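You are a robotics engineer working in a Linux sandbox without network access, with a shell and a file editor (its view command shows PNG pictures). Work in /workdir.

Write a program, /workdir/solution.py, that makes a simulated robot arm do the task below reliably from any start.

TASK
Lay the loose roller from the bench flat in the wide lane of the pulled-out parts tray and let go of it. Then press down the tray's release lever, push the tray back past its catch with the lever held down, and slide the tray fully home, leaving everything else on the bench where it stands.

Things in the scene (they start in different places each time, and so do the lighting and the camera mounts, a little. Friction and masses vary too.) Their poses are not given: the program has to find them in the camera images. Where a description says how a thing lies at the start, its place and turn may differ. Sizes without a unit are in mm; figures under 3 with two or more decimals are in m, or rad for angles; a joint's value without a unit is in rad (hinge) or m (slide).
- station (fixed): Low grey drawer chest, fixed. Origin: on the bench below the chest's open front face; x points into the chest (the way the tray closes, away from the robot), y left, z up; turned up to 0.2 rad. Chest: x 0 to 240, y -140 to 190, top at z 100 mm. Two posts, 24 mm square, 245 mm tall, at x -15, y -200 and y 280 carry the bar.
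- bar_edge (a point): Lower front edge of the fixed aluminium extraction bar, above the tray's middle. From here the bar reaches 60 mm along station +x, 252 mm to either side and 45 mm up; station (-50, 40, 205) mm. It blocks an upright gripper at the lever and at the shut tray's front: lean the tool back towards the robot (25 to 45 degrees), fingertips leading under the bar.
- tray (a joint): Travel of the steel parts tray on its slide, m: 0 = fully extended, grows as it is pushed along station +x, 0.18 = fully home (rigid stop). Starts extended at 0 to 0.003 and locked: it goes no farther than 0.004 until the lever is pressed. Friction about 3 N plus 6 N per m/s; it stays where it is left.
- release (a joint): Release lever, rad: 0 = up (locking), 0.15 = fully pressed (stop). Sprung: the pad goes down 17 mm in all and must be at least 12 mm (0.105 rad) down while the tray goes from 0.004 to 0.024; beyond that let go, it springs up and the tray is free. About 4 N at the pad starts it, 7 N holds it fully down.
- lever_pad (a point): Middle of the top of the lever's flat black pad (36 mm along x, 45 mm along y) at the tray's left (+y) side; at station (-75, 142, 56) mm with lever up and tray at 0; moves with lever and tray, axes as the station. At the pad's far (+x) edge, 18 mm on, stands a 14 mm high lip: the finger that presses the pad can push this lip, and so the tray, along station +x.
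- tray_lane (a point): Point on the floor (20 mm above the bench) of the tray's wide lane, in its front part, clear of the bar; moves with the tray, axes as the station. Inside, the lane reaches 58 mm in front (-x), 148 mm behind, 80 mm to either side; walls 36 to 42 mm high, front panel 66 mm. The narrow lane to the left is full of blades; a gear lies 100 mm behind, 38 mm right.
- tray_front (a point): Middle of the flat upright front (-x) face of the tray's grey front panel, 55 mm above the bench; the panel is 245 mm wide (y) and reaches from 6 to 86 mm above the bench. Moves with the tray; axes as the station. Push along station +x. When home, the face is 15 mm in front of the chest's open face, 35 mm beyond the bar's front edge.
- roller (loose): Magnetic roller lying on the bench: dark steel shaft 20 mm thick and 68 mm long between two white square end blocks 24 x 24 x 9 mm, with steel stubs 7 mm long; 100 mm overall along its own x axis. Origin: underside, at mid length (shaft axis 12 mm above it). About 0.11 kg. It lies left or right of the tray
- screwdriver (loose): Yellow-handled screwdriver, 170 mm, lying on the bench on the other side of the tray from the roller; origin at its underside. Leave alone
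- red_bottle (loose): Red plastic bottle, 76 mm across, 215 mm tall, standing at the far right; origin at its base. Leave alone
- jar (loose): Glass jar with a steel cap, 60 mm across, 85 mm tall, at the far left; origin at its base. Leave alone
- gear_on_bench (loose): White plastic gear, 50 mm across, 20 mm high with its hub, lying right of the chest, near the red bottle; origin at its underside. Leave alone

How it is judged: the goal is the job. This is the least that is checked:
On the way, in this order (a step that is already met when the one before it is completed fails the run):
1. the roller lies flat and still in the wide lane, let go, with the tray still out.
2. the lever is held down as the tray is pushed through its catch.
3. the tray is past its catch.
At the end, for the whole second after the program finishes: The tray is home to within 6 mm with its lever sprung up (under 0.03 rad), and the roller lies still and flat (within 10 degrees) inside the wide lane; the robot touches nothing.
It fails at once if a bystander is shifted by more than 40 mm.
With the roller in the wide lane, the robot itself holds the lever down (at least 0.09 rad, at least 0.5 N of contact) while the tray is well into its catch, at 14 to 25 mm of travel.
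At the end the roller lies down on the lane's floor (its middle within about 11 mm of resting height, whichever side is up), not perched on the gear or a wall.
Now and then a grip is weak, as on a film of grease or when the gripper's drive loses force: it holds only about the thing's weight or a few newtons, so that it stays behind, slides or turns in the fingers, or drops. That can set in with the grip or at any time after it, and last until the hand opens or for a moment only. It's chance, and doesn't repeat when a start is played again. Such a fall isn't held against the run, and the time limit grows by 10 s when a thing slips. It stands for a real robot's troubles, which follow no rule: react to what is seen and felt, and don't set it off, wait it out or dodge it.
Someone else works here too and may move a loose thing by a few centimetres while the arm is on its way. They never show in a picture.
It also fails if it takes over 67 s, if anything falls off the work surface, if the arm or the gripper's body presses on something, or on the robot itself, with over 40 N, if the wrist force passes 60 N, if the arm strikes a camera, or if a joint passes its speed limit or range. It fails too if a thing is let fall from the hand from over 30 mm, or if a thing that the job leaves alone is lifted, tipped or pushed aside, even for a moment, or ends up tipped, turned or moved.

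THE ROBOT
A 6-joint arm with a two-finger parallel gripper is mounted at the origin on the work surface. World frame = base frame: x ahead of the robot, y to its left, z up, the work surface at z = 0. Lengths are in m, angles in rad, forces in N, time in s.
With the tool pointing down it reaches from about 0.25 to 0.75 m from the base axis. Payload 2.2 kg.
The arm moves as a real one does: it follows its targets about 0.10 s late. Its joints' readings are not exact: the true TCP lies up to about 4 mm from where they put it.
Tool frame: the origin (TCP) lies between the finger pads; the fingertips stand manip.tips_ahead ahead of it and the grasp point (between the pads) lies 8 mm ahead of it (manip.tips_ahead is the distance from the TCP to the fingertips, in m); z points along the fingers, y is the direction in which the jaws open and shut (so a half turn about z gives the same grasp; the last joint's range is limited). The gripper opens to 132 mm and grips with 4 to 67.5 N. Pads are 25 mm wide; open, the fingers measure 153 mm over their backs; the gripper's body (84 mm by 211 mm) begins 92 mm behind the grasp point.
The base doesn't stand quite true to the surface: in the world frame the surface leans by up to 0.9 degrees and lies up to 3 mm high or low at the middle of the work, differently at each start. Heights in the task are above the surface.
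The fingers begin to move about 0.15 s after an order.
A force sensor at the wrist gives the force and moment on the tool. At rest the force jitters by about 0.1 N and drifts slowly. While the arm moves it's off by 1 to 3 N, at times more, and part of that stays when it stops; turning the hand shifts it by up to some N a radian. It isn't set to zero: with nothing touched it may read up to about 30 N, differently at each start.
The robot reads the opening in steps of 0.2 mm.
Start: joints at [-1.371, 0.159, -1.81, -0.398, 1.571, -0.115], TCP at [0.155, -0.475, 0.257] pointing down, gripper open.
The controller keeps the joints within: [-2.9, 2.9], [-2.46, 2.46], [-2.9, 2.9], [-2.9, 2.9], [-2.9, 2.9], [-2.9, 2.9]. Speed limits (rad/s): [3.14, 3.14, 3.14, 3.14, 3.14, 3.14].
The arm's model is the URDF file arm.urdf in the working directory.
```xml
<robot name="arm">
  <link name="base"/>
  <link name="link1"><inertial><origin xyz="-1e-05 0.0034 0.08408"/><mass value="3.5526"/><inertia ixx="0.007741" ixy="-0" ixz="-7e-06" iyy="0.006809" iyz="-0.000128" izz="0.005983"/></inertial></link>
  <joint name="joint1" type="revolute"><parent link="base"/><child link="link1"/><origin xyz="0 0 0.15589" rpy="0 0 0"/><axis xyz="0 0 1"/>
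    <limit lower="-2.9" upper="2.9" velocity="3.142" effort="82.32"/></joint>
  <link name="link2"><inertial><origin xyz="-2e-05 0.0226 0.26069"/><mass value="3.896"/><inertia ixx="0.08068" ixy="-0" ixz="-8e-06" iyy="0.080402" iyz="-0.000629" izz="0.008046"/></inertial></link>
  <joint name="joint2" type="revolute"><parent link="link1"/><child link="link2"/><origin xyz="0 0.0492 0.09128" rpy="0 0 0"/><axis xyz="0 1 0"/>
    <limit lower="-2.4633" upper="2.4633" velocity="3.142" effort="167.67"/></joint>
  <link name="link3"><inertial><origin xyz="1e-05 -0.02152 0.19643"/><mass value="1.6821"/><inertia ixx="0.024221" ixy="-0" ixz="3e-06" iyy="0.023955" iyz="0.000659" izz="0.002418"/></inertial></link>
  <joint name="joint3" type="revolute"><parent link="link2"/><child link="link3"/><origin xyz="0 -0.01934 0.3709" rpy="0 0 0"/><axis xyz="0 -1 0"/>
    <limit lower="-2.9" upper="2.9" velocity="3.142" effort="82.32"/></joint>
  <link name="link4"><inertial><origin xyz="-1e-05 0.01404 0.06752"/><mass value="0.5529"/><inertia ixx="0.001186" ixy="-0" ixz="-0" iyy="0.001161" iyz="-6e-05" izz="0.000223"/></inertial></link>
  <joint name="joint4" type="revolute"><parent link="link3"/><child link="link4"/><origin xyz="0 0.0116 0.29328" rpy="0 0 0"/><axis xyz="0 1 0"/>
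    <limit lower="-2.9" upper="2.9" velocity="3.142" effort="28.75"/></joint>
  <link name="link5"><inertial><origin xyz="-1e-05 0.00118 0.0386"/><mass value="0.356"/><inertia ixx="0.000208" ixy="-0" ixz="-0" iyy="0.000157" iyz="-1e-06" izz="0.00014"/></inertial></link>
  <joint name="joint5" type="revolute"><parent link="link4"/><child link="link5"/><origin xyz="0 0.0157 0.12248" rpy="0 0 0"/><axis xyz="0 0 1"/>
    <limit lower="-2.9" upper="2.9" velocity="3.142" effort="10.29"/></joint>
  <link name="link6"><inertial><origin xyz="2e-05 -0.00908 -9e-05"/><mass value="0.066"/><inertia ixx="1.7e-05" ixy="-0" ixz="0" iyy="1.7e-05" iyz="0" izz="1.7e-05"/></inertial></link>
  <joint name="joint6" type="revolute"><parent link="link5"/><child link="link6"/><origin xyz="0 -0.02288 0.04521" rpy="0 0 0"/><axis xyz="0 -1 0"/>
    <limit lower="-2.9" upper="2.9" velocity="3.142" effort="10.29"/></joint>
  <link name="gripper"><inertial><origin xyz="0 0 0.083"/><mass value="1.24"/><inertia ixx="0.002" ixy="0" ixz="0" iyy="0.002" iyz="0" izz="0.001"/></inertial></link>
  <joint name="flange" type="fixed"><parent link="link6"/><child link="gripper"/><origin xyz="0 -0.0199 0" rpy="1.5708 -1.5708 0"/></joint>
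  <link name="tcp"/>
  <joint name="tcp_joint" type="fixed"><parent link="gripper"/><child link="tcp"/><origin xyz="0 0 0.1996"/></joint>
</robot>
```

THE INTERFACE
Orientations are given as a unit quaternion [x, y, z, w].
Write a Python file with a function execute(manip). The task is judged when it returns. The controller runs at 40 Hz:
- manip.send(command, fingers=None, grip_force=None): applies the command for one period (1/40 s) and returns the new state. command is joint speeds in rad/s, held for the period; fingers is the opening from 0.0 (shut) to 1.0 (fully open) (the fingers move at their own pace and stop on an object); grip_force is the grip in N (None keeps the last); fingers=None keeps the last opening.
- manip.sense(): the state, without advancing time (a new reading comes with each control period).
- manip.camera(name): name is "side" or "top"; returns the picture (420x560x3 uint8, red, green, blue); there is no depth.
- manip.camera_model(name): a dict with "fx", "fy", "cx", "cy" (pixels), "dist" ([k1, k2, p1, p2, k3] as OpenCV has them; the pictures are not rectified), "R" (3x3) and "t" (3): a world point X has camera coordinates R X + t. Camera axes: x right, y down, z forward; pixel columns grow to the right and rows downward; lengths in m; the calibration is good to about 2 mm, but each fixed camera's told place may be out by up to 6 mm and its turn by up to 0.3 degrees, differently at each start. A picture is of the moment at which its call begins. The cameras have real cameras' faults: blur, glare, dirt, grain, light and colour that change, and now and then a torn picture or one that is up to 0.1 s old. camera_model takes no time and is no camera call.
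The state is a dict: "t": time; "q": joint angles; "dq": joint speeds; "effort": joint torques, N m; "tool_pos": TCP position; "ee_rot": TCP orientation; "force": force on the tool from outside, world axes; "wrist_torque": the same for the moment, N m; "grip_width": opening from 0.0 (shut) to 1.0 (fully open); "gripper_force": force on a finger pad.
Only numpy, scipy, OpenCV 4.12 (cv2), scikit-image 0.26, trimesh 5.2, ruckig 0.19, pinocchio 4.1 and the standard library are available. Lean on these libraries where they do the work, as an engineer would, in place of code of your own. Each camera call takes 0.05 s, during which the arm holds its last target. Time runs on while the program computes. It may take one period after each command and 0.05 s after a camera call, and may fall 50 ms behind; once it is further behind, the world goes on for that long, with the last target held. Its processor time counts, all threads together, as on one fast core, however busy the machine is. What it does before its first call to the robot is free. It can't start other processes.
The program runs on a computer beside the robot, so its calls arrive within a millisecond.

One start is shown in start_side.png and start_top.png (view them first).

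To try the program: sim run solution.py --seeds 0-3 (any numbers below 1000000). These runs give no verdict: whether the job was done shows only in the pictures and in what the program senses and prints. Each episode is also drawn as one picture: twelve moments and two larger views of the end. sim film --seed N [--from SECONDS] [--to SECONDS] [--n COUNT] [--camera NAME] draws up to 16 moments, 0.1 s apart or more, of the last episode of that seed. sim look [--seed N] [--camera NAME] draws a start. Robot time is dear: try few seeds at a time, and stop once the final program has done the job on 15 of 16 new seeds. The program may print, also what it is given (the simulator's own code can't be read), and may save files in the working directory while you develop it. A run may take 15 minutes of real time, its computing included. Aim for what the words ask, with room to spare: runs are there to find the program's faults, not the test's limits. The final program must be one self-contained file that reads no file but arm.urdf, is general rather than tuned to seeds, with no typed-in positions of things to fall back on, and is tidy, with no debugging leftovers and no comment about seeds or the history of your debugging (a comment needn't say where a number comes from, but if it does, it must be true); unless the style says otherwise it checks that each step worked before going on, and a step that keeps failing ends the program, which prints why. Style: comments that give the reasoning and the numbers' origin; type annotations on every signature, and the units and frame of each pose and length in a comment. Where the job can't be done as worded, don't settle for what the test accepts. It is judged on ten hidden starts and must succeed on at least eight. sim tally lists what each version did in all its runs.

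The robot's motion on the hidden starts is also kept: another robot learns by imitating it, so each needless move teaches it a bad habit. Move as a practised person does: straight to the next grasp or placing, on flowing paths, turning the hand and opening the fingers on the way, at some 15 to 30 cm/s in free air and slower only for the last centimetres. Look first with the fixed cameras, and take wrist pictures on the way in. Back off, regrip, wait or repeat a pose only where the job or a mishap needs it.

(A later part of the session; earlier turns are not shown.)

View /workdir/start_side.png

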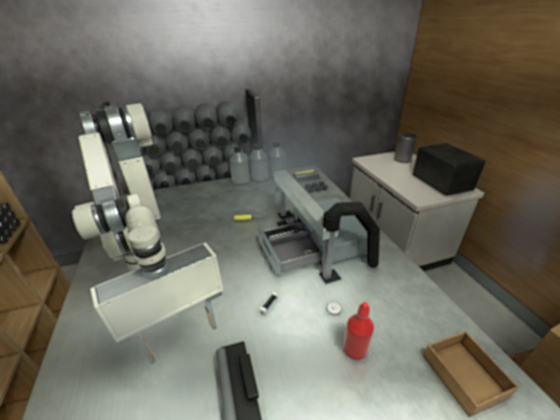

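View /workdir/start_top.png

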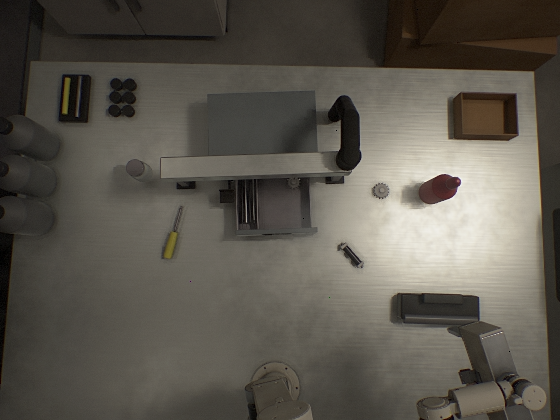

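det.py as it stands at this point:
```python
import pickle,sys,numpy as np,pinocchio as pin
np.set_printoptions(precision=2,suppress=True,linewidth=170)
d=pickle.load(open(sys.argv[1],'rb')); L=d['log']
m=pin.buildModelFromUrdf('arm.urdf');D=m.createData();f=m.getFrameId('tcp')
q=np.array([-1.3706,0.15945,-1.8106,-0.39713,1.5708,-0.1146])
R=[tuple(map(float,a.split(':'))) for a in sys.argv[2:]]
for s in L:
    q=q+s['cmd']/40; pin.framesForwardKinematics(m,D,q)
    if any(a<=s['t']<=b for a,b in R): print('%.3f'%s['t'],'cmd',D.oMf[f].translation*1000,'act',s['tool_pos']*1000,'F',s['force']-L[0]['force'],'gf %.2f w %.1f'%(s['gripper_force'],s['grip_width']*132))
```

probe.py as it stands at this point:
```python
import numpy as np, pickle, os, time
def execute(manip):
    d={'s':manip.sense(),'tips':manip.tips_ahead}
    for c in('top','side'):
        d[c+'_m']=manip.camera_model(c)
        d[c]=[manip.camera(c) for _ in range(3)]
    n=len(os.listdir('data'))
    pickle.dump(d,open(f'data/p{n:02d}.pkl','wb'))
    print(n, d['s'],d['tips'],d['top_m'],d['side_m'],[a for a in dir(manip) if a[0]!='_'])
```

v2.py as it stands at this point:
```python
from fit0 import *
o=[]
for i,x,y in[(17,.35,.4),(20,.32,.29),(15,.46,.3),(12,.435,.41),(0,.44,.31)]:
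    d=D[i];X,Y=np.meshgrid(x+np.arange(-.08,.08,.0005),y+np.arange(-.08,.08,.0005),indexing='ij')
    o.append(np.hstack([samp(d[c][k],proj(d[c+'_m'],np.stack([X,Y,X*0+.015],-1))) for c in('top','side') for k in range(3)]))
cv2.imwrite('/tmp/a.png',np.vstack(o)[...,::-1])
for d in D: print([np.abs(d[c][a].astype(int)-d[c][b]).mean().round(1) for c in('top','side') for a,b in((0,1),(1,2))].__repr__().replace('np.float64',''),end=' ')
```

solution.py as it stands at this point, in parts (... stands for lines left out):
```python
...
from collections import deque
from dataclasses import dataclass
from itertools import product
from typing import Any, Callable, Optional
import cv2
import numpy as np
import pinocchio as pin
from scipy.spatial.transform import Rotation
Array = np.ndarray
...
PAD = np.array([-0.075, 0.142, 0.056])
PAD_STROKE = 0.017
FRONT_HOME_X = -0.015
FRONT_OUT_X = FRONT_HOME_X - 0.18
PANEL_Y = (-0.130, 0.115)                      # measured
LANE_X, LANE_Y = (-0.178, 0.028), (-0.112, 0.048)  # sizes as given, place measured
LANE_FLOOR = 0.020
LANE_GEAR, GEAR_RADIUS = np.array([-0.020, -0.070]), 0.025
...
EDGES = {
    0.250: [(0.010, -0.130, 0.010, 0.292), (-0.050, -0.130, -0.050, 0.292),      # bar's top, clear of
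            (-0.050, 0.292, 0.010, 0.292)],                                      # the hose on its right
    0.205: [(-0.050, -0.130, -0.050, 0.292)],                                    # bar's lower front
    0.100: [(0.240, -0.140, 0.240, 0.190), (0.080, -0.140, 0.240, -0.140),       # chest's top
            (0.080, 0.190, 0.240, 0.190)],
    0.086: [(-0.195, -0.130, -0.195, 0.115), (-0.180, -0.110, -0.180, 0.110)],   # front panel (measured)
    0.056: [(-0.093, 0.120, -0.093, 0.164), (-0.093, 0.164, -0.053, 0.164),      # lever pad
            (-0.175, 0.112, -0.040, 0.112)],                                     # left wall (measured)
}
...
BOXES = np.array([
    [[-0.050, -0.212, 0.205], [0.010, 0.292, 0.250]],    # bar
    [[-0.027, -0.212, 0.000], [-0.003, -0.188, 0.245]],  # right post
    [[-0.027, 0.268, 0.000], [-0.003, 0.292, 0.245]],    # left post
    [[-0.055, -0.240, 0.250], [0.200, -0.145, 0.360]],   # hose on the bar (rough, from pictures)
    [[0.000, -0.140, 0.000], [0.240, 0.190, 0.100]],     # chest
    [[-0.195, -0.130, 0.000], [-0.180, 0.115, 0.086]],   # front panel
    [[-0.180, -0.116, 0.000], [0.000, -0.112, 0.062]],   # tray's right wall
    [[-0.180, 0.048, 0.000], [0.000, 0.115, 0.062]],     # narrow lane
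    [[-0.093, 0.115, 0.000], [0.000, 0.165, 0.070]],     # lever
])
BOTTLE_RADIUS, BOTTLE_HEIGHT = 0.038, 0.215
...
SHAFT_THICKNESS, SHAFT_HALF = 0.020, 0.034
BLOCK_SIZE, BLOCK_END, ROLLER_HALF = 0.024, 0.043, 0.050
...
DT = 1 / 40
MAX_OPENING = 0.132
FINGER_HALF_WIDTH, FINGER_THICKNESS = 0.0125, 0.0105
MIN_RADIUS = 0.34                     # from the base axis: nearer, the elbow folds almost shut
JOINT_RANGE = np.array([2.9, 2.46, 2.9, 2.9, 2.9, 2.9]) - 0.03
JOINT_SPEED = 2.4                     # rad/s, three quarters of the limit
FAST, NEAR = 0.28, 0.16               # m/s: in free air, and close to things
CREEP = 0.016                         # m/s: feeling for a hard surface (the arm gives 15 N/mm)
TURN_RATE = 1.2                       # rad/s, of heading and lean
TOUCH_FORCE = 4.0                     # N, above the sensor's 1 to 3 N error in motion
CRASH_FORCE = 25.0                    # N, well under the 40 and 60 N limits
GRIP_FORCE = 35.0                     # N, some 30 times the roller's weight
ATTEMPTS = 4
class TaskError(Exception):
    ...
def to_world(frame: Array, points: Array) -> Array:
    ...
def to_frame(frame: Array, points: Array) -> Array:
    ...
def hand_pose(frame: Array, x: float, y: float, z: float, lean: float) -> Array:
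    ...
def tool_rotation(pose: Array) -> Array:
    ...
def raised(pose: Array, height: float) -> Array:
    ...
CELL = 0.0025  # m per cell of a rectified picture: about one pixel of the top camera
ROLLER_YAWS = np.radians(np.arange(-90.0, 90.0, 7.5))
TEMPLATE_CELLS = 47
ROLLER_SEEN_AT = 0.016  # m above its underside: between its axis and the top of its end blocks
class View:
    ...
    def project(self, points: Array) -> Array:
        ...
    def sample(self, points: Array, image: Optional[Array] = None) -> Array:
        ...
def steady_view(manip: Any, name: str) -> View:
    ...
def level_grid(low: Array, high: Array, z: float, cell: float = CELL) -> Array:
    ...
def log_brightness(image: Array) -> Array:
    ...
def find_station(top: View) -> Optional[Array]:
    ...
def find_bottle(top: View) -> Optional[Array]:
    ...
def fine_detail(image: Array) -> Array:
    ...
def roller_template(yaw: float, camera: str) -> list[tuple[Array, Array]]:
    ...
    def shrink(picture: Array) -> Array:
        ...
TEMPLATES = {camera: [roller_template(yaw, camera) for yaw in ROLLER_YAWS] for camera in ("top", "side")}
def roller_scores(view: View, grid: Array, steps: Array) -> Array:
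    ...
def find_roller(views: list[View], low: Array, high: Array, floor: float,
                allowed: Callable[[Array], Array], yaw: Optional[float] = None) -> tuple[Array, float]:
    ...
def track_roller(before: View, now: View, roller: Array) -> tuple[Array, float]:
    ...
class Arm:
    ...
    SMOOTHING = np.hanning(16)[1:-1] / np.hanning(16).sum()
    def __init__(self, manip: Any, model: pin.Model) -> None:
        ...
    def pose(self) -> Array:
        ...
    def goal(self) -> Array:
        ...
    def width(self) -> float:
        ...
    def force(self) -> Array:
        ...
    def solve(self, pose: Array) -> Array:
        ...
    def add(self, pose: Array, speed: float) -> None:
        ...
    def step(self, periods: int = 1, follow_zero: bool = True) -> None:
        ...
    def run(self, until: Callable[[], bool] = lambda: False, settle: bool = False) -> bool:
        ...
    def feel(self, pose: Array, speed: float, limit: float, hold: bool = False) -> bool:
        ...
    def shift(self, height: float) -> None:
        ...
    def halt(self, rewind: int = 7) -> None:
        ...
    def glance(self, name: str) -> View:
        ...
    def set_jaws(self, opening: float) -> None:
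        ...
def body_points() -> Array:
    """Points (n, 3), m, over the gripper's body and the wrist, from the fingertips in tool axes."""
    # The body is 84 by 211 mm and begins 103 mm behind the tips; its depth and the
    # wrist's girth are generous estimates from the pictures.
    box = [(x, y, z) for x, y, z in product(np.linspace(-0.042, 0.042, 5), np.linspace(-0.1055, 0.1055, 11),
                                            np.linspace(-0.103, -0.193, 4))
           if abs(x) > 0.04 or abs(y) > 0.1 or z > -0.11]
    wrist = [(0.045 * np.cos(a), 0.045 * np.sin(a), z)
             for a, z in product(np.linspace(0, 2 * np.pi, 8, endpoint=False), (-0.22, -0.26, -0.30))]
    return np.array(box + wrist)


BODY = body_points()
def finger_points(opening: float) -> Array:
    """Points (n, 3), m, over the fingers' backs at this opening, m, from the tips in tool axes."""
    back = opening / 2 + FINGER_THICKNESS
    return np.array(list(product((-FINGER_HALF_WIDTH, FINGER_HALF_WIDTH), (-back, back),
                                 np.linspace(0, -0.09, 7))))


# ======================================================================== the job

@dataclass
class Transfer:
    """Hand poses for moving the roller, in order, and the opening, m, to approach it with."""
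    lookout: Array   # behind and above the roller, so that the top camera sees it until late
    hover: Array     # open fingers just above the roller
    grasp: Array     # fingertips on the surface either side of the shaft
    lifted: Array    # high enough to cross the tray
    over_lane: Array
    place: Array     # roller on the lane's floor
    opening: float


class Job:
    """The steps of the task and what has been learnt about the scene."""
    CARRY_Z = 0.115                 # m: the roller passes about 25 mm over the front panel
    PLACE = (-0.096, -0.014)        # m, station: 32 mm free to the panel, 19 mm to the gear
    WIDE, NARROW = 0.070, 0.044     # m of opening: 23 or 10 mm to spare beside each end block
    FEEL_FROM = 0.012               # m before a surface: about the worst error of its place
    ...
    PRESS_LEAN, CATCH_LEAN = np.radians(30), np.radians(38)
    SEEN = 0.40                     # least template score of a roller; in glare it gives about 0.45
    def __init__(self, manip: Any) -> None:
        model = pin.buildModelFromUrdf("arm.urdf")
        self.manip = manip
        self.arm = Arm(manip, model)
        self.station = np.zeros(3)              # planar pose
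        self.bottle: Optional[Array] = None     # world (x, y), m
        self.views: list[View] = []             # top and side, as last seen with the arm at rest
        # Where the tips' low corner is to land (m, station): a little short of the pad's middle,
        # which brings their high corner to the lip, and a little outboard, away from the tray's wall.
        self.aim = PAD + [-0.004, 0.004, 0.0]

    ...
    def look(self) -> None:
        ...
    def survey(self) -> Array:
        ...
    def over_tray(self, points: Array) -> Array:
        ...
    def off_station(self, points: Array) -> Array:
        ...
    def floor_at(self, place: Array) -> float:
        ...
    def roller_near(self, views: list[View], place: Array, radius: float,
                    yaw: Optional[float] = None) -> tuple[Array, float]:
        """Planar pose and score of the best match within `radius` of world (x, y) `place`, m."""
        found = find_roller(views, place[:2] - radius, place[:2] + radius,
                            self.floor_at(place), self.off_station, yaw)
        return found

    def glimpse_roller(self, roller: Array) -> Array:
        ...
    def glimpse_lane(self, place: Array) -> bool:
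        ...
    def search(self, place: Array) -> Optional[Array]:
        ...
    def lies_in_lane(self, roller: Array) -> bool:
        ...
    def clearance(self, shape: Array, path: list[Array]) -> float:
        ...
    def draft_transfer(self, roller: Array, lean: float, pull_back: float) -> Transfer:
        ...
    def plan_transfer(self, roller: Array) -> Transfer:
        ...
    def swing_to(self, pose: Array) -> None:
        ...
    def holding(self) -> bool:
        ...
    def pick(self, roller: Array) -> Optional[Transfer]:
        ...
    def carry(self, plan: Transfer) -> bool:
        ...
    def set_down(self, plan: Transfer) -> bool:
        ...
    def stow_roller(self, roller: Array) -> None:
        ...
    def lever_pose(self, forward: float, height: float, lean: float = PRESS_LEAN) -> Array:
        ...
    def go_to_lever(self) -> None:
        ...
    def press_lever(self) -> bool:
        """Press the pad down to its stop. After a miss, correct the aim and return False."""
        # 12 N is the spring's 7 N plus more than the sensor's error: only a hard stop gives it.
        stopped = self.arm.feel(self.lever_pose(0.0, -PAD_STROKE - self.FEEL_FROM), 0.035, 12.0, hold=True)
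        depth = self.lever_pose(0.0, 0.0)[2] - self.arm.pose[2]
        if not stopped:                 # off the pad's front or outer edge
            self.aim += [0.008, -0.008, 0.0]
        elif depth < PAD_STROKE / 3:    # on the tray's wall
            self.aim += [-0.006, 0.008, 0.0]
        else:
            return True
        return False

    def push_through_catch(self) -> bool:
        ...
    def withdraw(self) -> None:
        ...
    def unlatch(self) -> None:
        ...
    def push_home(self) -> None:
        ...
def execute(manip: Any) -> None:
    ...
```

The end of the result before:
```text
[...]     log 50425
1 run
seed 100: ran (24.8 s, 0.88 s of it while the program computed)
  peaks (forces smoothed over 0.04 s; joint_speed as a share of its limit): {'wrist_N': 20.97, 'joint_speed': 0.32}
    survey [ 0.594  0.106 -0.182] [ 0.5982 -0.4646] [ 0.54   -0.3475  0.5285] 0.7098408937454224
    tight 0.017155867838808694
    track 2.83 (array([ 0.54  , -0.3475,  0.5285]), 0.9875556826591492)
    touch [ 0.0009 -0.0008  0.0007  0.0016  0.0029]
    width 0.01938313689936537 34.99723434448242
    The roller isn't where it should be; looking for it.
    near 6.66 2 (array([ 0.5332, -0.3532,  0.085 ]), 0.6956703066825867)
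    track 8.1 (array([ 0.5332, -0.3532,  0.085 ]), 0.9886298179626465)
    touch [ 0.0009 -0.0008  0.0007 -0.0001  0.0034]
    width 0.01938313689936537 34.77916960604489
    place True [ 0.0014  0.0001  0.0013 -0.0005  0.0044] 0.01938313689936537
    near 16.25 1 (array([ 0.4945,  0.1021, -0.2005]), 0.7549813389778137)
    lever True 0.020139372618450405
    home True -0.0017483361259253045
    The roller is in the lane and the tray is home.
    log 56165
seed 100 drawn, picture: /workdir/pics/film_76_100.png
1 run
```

```bash
cd /workdir; python3 det.py logs/56165.pkl 5.0:5.7 | cut -c1-6,50- | awk 'NR%3==0'; python3 - <<'E'
s=open('solution.py').read()
def rep(a,b):
    global s
    assert s.count(a)==1,a
    s=s.replace(a,b)
rep("""        found = find_roller(views, place[:2] - radius, place[:2] + radius,
                            self.floor_at(place), self.off_station, yaw)
        return found
""","""        return find_roller(views, place[:2] - radius, place[:2] + radius,
                           self.floor_at(place), self.off_station, yaw)
""")
rep("PAD + [-0.004, 0.004, 0.0]","PAD + [-0.006, 0.004, 0.0]")
rep("are generous estimates from the pictures","are estimated from the pictures")
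rep("# m before a surface: about the worst error of its place","# m above a surface: more than the error of its height")
rep("# on the tray's wall\n","# on the tray's wall, or too far over the lip\n")
open('solution.py','w').write(s)
E
awk 'length>120' solution.py; sim run solution.py --seeds 200-215 | grep -v -e printed | sed 's/(forces smoothed.*limit)//'
```

```text
5.058 -349.55   23.36] F [-0.29 -1.53  2.22] gf 0.95 w 52.5
5.133 -349.17   23.64] F [1.72 1.39 0.05] gf 1.61 w 32.6
5.208 -349.26   24.89] F [-0.1   0.16 -0.5 ] gf 35.00 w 19.4
5.283 -349.47   26.07] F [ 0.12  0.22 -0.3 ] gf 35.00 w 19.4
5.358 -349.61   26.9 ] F [-0.12  0.88 -0.52] gf 16.36 w 19.6
5.433 -349.72   28.15] F [-0.11  0.54 -1.18] gf 10.62 w 19.7
5.508 -349.46   31.63] F [-0.11  0.79 -1.41] gf 10.43 w 19.6
5.583 -348.91   39.28] F [ 0.05 -0.19 -1.51] gf 10.42 w 19.4
5.658 -348.93   51.17] F [ 0.86  0.01 -0.25] gf 0.00 w 8.4
seed 200: ran (20.46 s, 0.98 s of it while the program computed)
  peaks : {'wrist_N': 22.03, 'joint_speed': 0.34}
    The roller is in the lane and the tray is home.
seed 201: ran (18.8 s, 0.8 s of it while the program computed)
  peaks : {'wrist_N': 20.77, 'joint_speed': 0.35}
    The roller is in the lane and the tray is home.
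seed 202: ran (19.23 s, 1.03 s of it while the program computed)
  peaks : {'wrist_N': 25.16, 'joint_speed': 0.39}
    The roller is in the lane and the tray is home.
seed 203: ran (18.98 s, 0.78 s of it while the program computed)
  peaks : {'wrist_N': 18.84, 'joint_speed': 0.62}; upsets: ['roller was moved 23 mm at 3.1 s']
    The roller is in the lane and the tray is home.
seed 204: ran (19.76 s, 1.36 s of it while the program computed)
  peaks : {'wrist_N': 18.95, 'joint_speed': 0.29}
    The roller is in the lane and the tray is home.
seed 205: ran (2.38 s, 0.78 s of it while the program computed)
  peaks : {'wrist_N': 0.02, 'joint_speed': 0.0}
    Stopped: there is no room for the gripper at the roller.
seed 206: ran (21.43 s, 0.83 s of it while the program computed)
  peaks : {'wrist_N': 21.42, 'joint_speed': 0.41}; upsets: ['roller was moved 22 mm at 2.6 s']
    The roller is in the lane and the tray is home.
seed 207: ran (18.11 s, 0.93 s of it while the program computed)
  peaks : {'wrist_N': 19.86, 'joint_speed': 0.43}; upsets: ['roller was moved 16 mm at 1.8 s']
    The roller is in the lane and the tray is home.
seed 208: ran (18.86 s, 1.08 s of it while the program computed)
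  peaks : {'wrist_N': 25.53, 'joint_speed': 0.31}
    The roller is in the lane and the tray is home.
seed 209: ran (18.27 s, 0.97 s of it while the program computed)
  peaks : {'wrist_N': 20.95, 'joint_speed': 0.3}
    The roller is in the lane and the tray is home.
seed 210: ran (18.77 s, 1.32 s of it while the program computed)
  peaks : {'wrist_N': 24.16, 'joint_speed': 0.39}; upsets: ['roller was moved 23 mm at 2.8 s']
    The roller is in the lane and the tray is home.
seed 211: ran (20.18 s, 1.31 s of it while the program computed)
  peaks : {'wrist_N': 21.51, 'joint_speed': 0.33}; upsets: ['roller was moved 22 mm at 3.1 s']
    The roller is in the lane and the tray is home.
seed 212: ran (17.95 s, 0.92 s of it while the program computed)
  peaks : {'wrist_N': 21.96, 'joint_speed': 0.38}
    The roller is in the lane and the tray is home.
seed 213: ran (19.06 s, 1.11 s of it while the program computed)
  peaks : {'wrist_N': 20.87, 'joint_speed': 0.38}
    The roller is in the lane and the tray is home.
seed 214: ran (20.1 s, 1.1 s of it while the program computed)
  peaks : {'wrist_N': 23.89, 'joint_speed': 0.35}; upsets: ['roller was moved 24 mm at 4.0 s']
    The roller is in the lane and the tray is home.
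seed 215: ran (18.57 s, 1.77 s of it while the program computed)
  peaks : {'wrist_N': 22.57, 'joint_speed': 0.43}; upsets: ['roller was moved 25 mm at 2.8 s']
    The roller is in the lane and the tray is home.
seed 200 drawn, picture: /workdir/pics/film_92_200.png
seed 201 drawn, picture: /workdir/pics/film_92_201.png
seed 202 drawn, picture: /workdir/pics/film_92_202.png
seed 203 drawn, picture: /workdir/pics/film_92_203.png
seed 204 drawn, picture: /workdir/pics/film_92_204.png
seed 206 drawn, picture: /workdir/pics/film_92_206.png
seed 207 drawn, picture: /workdir/pics/film_92_207.png
seed 208 drawn, picture: /workdir/pics/film_92_208.png
seed 209 drawn, picture: /workdir/pics/film_92_209.png
seed 210 drawn, picture: /workdir/pics/film_92_210.png
seed 211 drawn, picture: /workdir/pics/film_92_211.png
seed 212 drawn, picture: /workdir/pics/film_92_212.png
seed 213 drawn, picture: /workdir/pics/film_92_213.png
seed 214 drawn, picture: /workdir/pics/film_92_214.png
seed 215 drawn, picture: /workdir/pics/film_92_215.png
16 run
```

```bash
cd /workdir; sim run probe.py --seeds 205 | grep ran; python3 - <<'E'
import cv2,numpy as np,glob,pickle,solution as S
np.set_printoptions(precision=3,suppress=True)
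o=[]
for f in sorted(glob.glob('pics/film_92_*')):
    im=cv2.imread(f); a=im[675:,:600][40:330,80:520]; b=im[675:,600:][110:400,200:480]; t=np.hstack([a,b]); cv2.putText(t,f[-7:-4],(5,18),0,.6,(0,255,255)); o.append(t)
cv2.imwrite('/tmp/b.png',np.vstack([np.hstack(o[i:i+3]) for i in range(0,15,3)]))
d=pickle.load(open(sorted(glob.glob('data/p*'))[-1],'rb'))
class M:
    tips_ahead=.019
    def sense(s):return d['s']
    def camera(s,n): return d[n][0]
    def camera_model(s,n):return d[n+'_m']
j=S.Job(M()); r=j.survey(); print(j.station,j.bottle,r,S.to_frame(j.station,[*r[:2],0]),r[2]-j.station[2],S.to_frame(j.station,[*j.bottle,0]))
ims=[]
for c in('top','side'):
    v=S.View(c,d[c][0],d[c+'_m']); u=v.project(S.to_world(j.station,[0,-.15,.15])); im=cv2.resize(cv2.getRectSubPix(v.image,(260,220),tuple(u.tolist())),None,fx=3.5,fy=3.5,interpolation=cv2.INTER_CUBIC)
    lo,hi=S.BOXES[3]
    from itertools import product
    C=np.array(list(product(*zip(lo,hi)))); P=(v.project(S.to_world(j.station,C))-u+[130,110])*3.5
    for a in range(8):
        for b in range(a):
            if (C[a]!=C[b]).sum()==1: cv2.line(im,tuple(P[a].astype(int).tolist()),tuple(P[b].astype(int).tolist()),(0,255,0))
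    ims.append(im)
cv2.imwrite('/tmp/a.png',np.hstack(ims)[...,::-1])
E
```

View /tmp/b.png

View /tmp/a.png

```text
seed 205: ran (1.6 s)
[ 0.61  -0.066 -0.126] [ 0.619 -0.487] [ 0.583 -0.353 -0.335] [ 0.009 -0.288  0.   ] -0.20945596330450314 [ 0.062 -0.417  0.   ]
```

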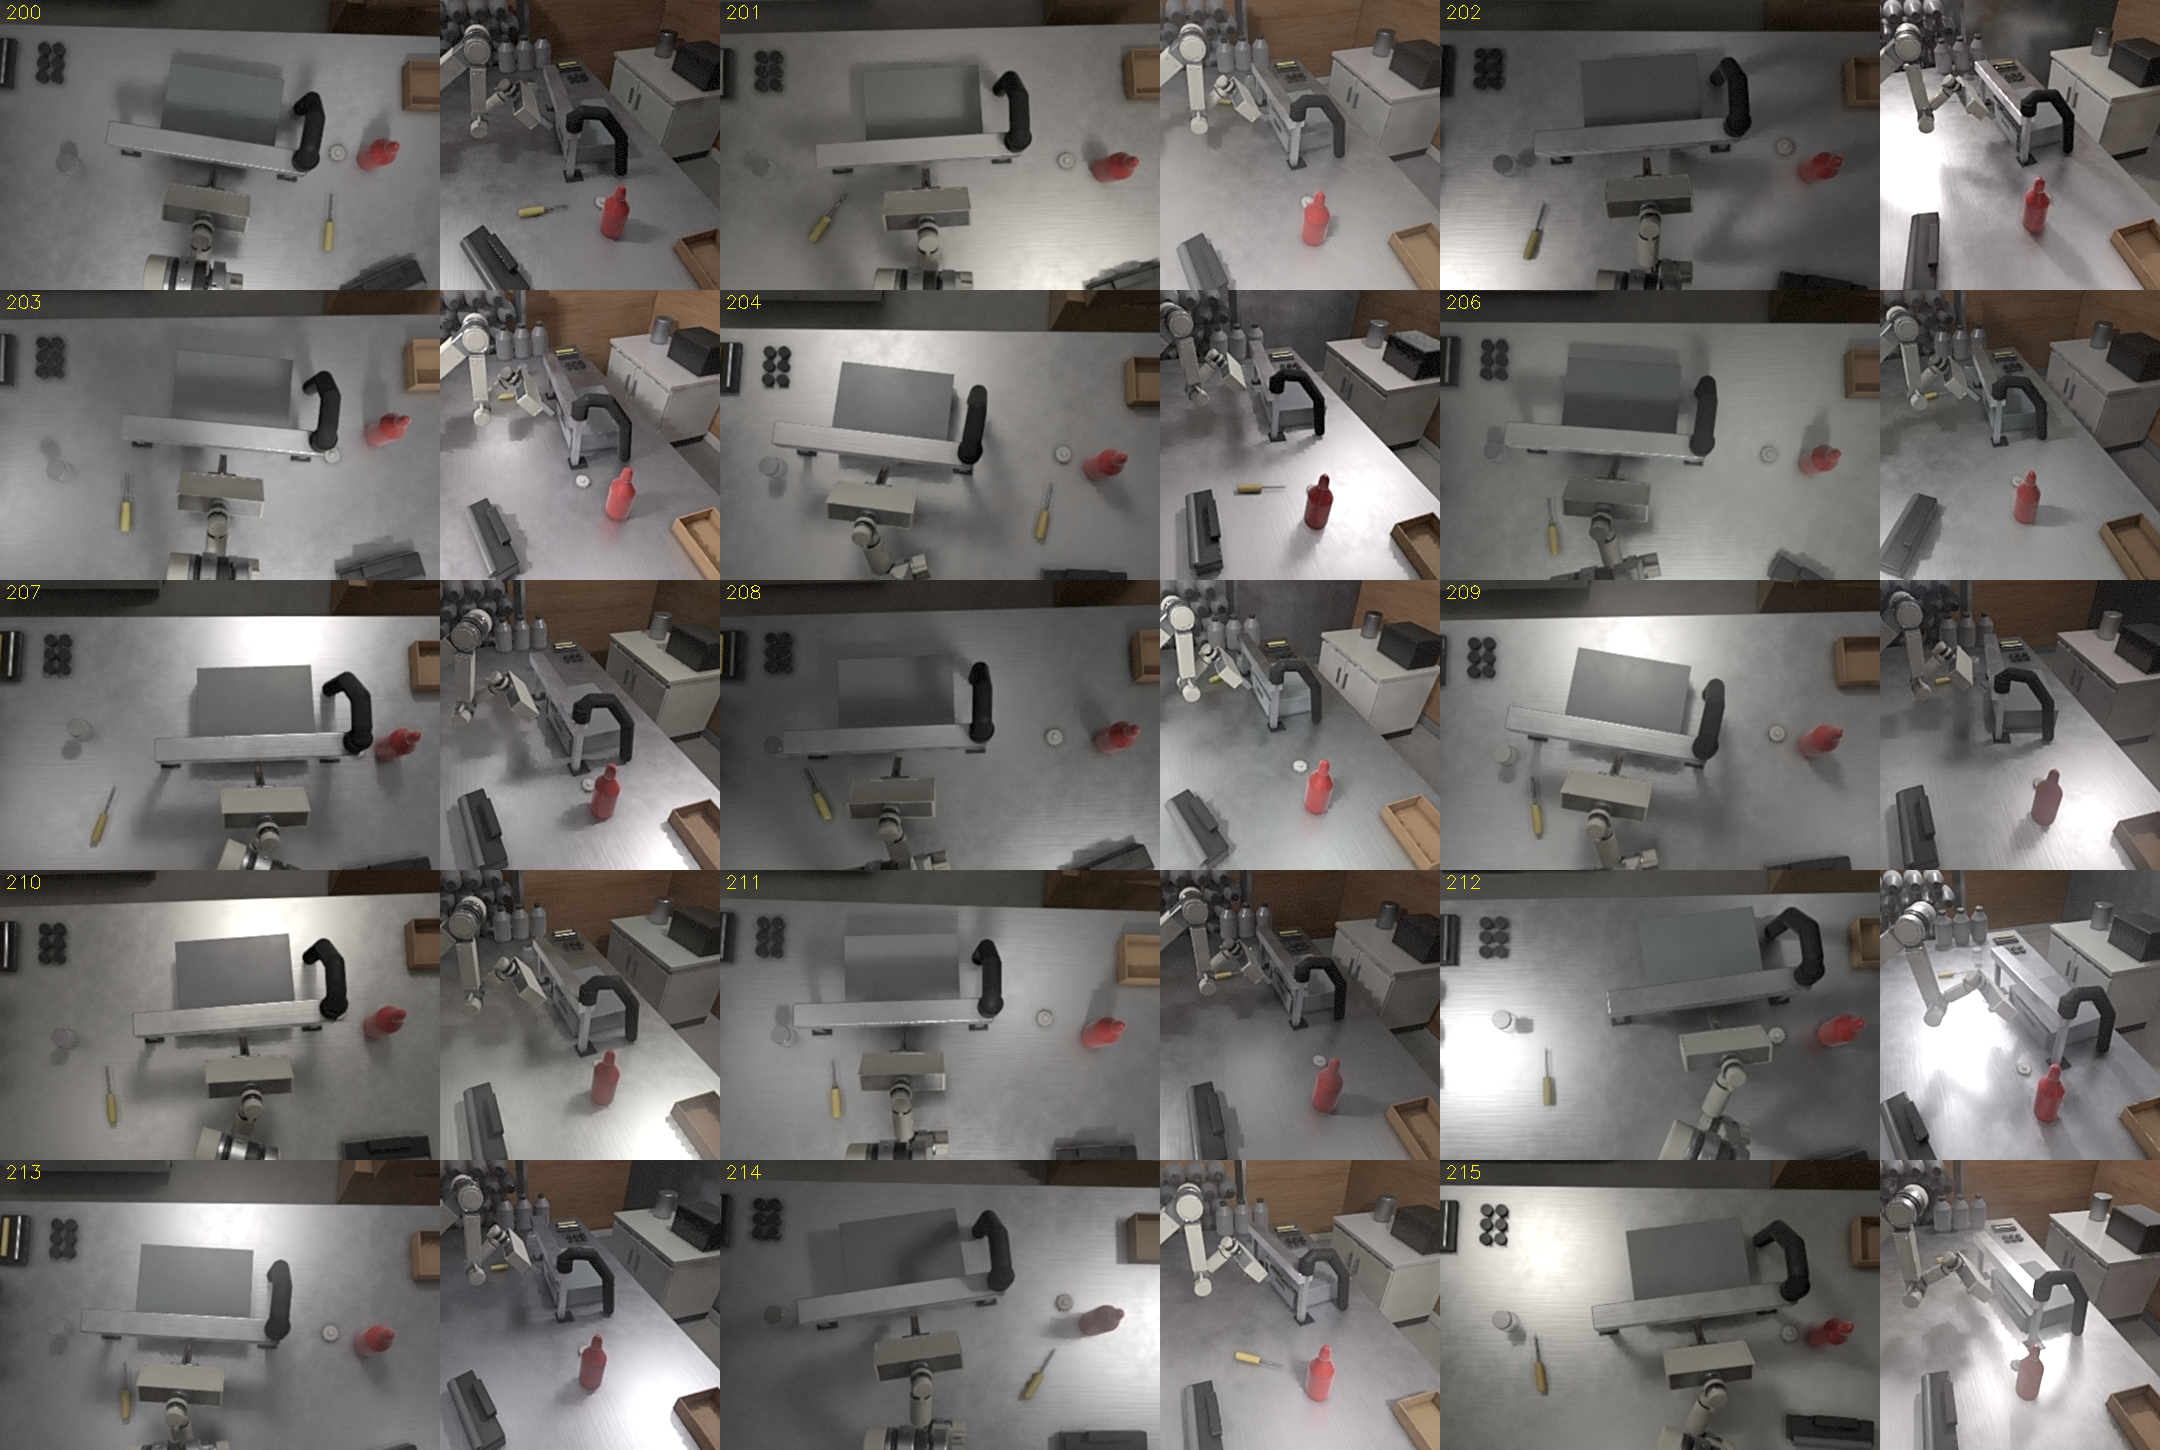

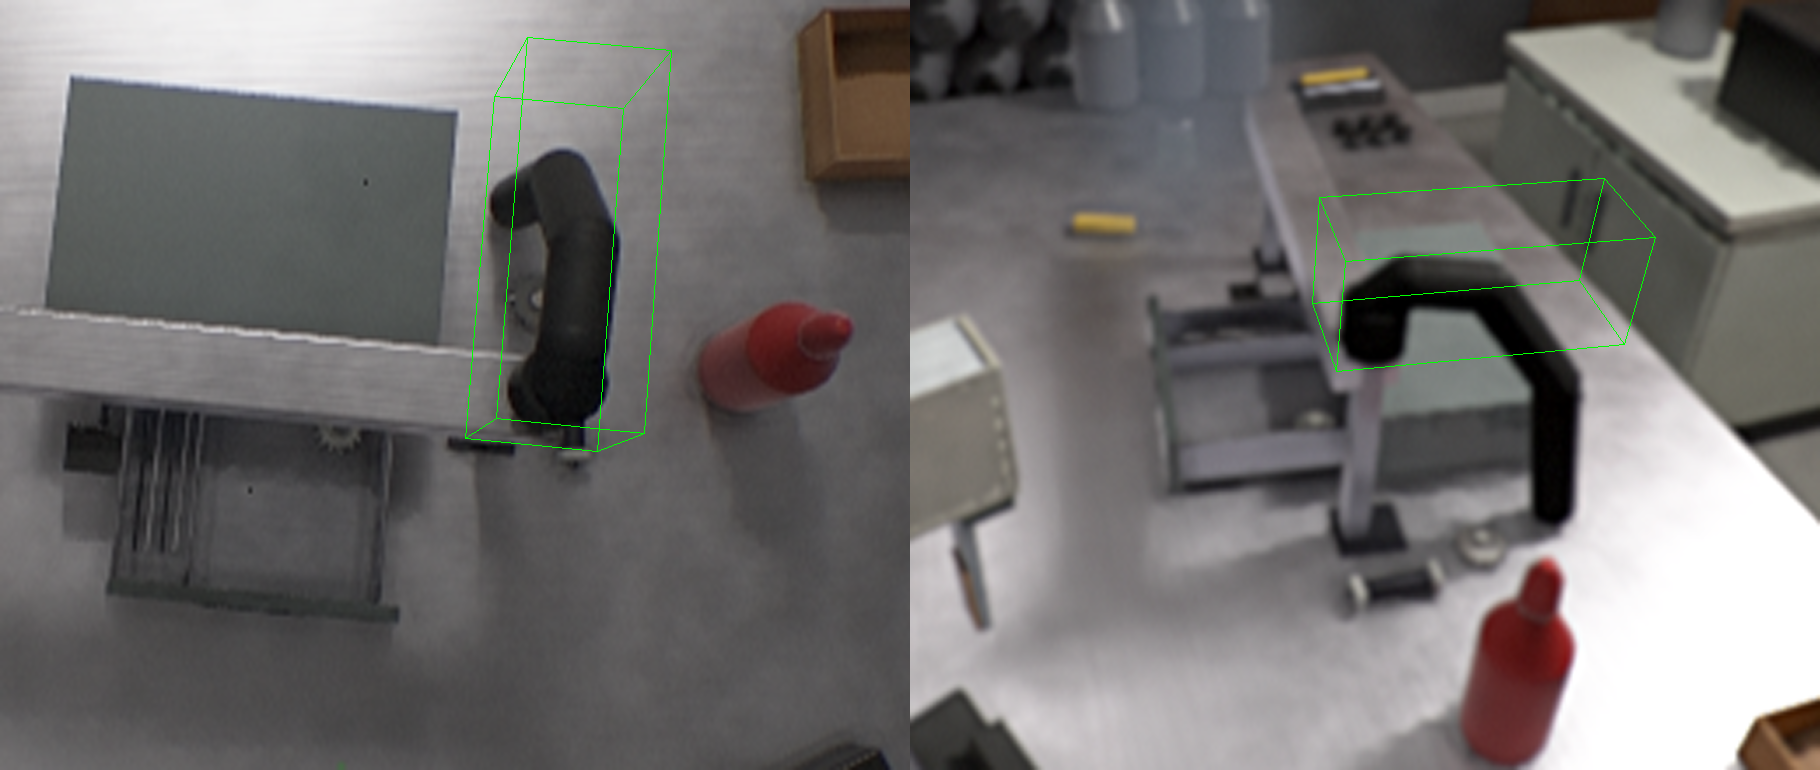

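```bash
cd /workdir; python3 - <<'E'
import glob,pickle,numpy as np,cv2,solution as S
db,ds=[],[]
for f in glob.glob('logs/*'):
    d=pickle.load(open(f,'rb')); V=[S.View('top',d['pics'][k][2],d['m']['top']) for k in(0,-2)]
    b=[S.find_bottle(v) for v in V]
    if b[0] is not None and b[1] is not None: db.append(np.linalg.norm(b[0]-b[1])*1e3)
    g=S.level_grid([.25,-.55],[.65,.55],.01); c=[]
    for v in V:
        l=cv2.GaussianBlur(cv2.cvtColor(v.sample(g),cv2.COLOR_RGB2Lab)[...,2].astype('f4'),(0,0),2); l-=np.median(l); c.append(g[l>.6*l.max(),:2].mean(0))
    ds.append(np.linalg.norm(c[0]-c[1])*1e3)
print(len(db),np.sort(db).round(1)[-5:],len(ds),np.sort(ds).round(1)[-5:])
E
sim tally | tail -9; mkdir -p /tmp/scratch; mv appr data logs *.pkl *.sh an*.py det.py dev*.py drop.py err.py fit0.py kin.py marg.py off.py plot.py probe.py rol?.py solution_dbg.py tr.py v*.py __pycache__ /tmp/scratch/; ls; grep -n "print(\|#D\|seed" solution.py
```

```text
33 [1.7 2.4 4.8 4.9 5. ] 33 [ 83.4  99.7 132.3 155.9 287.1]
version 5, dev2.py: 12 runs, on seeds 30-41; peak wrist force 2 N, highest fall 0 mm, largest shift of a thing to be left alone 0 mm
version 6, dev.py: 10 runs, on seeds 35,37,100-107; peak wrist force 34 N, highest fall 10 mm, largest shift of a thing to be left alone 178 mm
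version 7, drop.py: 2 runs, on seeds 101,106; peak wrist force 22 N, highest fall 81 mm, largest shift of a thing to be left alone 178 mm
version 8, drop.py: 2 runs, on seeds 103,107; peak wrist force 42 N, highest fall 19 mm, largest shift of a thing to be left alone 176 mm
version 9, err.py: 1 runs, on seeds 102; peak wrist force 35 N, highest fall 0 mm, largest shift of a thing to be left alone 177 mm
version 10, err.py: 1 runs, on seeds 103; peak wrist force 24 N, highest fall 0 mm, largest shift of a thing to be left alone 176 mm
version 11, err.py: 1 runs, on seeds 104; peak wrist force 24 N, highest fall 0 mm, largest shift of a thing to be left alone 176 mm
version 12, dev.py: 1 runs, on seeds 100; peak wrist force 21 N, highest fall 4 mm, largest shift of a thing to be left alone 175 mm
version 13, solution.py as it stands: 16 runs, on seeds 200-215; peak wrist force 26 N, highest fall 0 mm, largest shift of a thing to be left alone 179 mm
arm.urdf
pics
solution.py
start_side.png
start_top.png
761:            print("The roller isn't where it should be; looking for it.")
877:        print(f"Stopped: {error}.")
879:        print("The roller is in the lane and the tray is home.")
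mv: cannot stat '__pycache__': No such file or directory
```

```bash
cd /workdir; PYTHONDONTWRITEBYTECODE=1 python3 - <<'E'
import glob,pickle,numpy as np,cv2,solution as S
R=[]
for f in glob.glob('/tmp/scratch/logs/*'):
    d=pickle.load(open(f,'rb')); V=[S.View('top',d['pics'][k][2],d['m']['top']) for k in(0,-2)]
    g=S.level_grid([.25,-.55],[.65,.55],.01); c=[]
    for v in V:
        l=cv2.GaussianBlur(cv2.cvtColor(v.sample(g),cv2.COLOR_RGB2Lab)[...,2].astype('f4'),(0,0),2); l-=np.median(l); c.append(g[l>.6*l.max(),:2].mean(0))
    R.append((np.linalg.norm(c[0]-c[1])*1e3,np.hstack([v.image[110:330,90:470] for v in V])))
R.sort(key=lambda r:-r[0]); print([round(r[0],1) for r in R])
cv2.imwrite('/tmp/a.png',np.vstack([np.hstack([R[i][1],R[i+1][1]]) for i in range(0,10,2)])[...,::-1])
E
```

View /tmp/a.png

```text
[np.float64(287.1), np.float64(155.9), np.float64(132.3), np.float64(99.7), np.float64(83.4), np.float64(62.1), np.float64(20.3), np.float64(5.4), np.float64(1.9), np.float64(1.8), np.float64(1.8), np.float64(0.9), np.float64(0.8), np.float64(0.7), np.float64(0.5), np.float64(0.5), np.float64(0.5), np.float64(0.4), np.float64(0.3), np.float64(0.3), np.float64(0.2), np.float64(0.2), np.float64(0.2), np.float64(0.2), np.float64(0.1), np.float64(0.1), np.float64(0.1), np.float64(0.1), np.float64(0.1), np.float64(0.0), np.float64(0.0), np.float64(0.0), np.float64(0.0)]
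```

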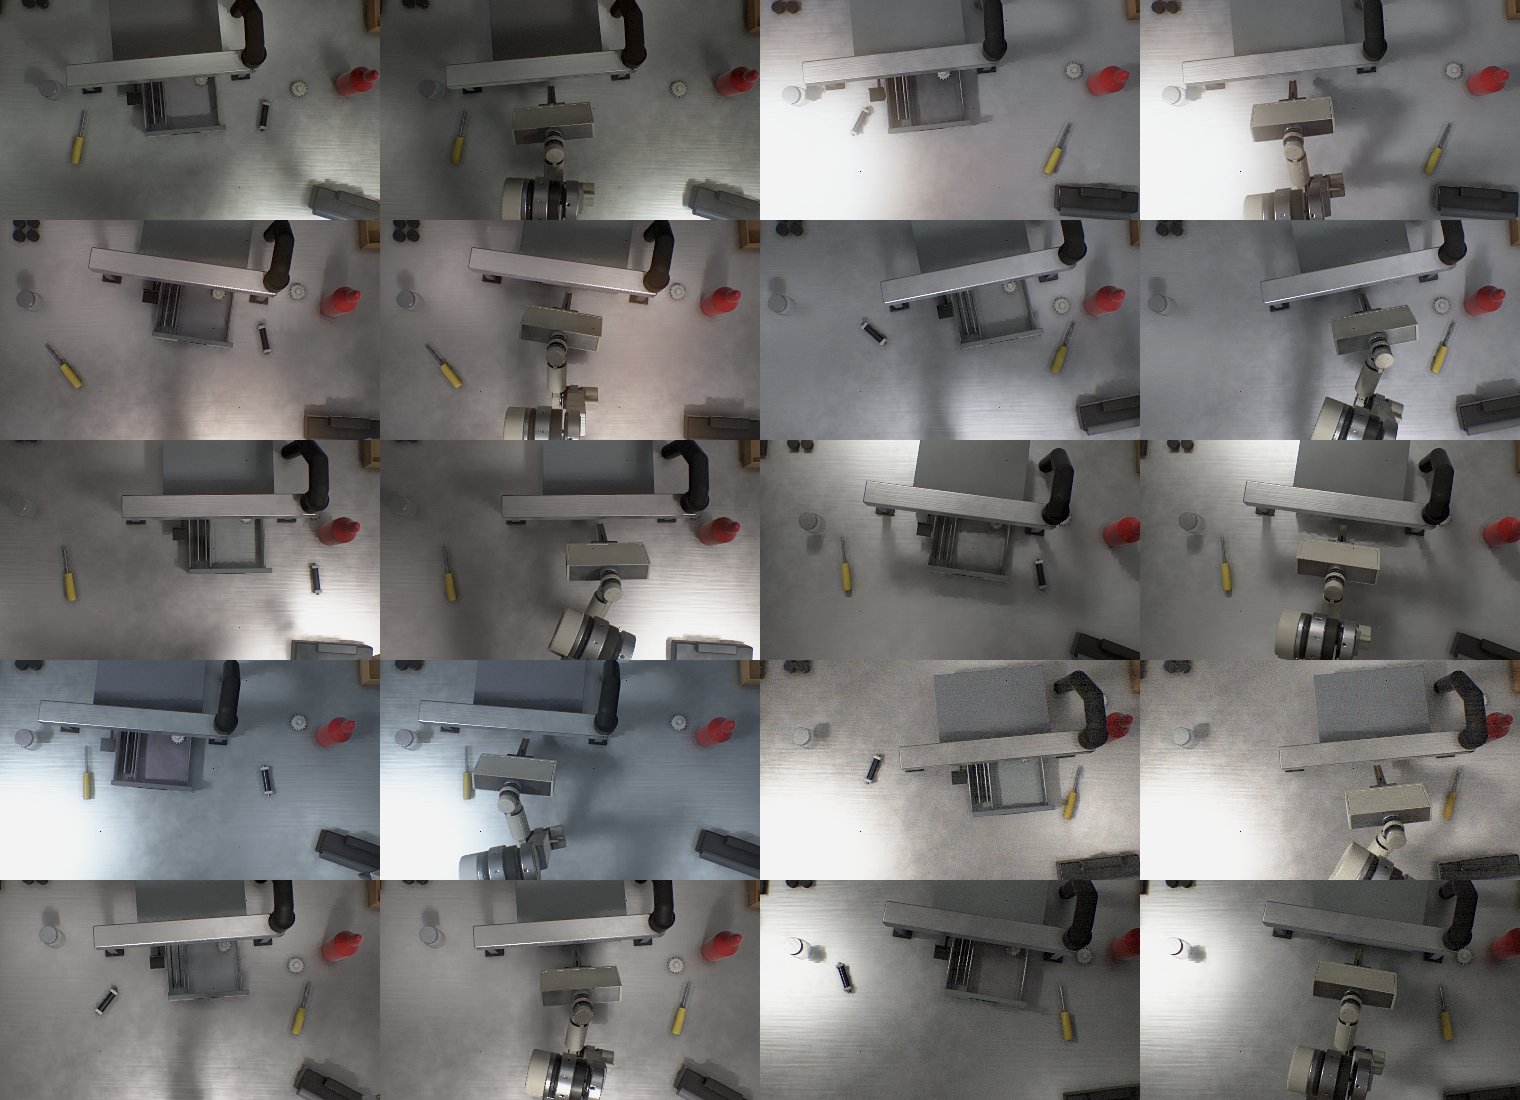

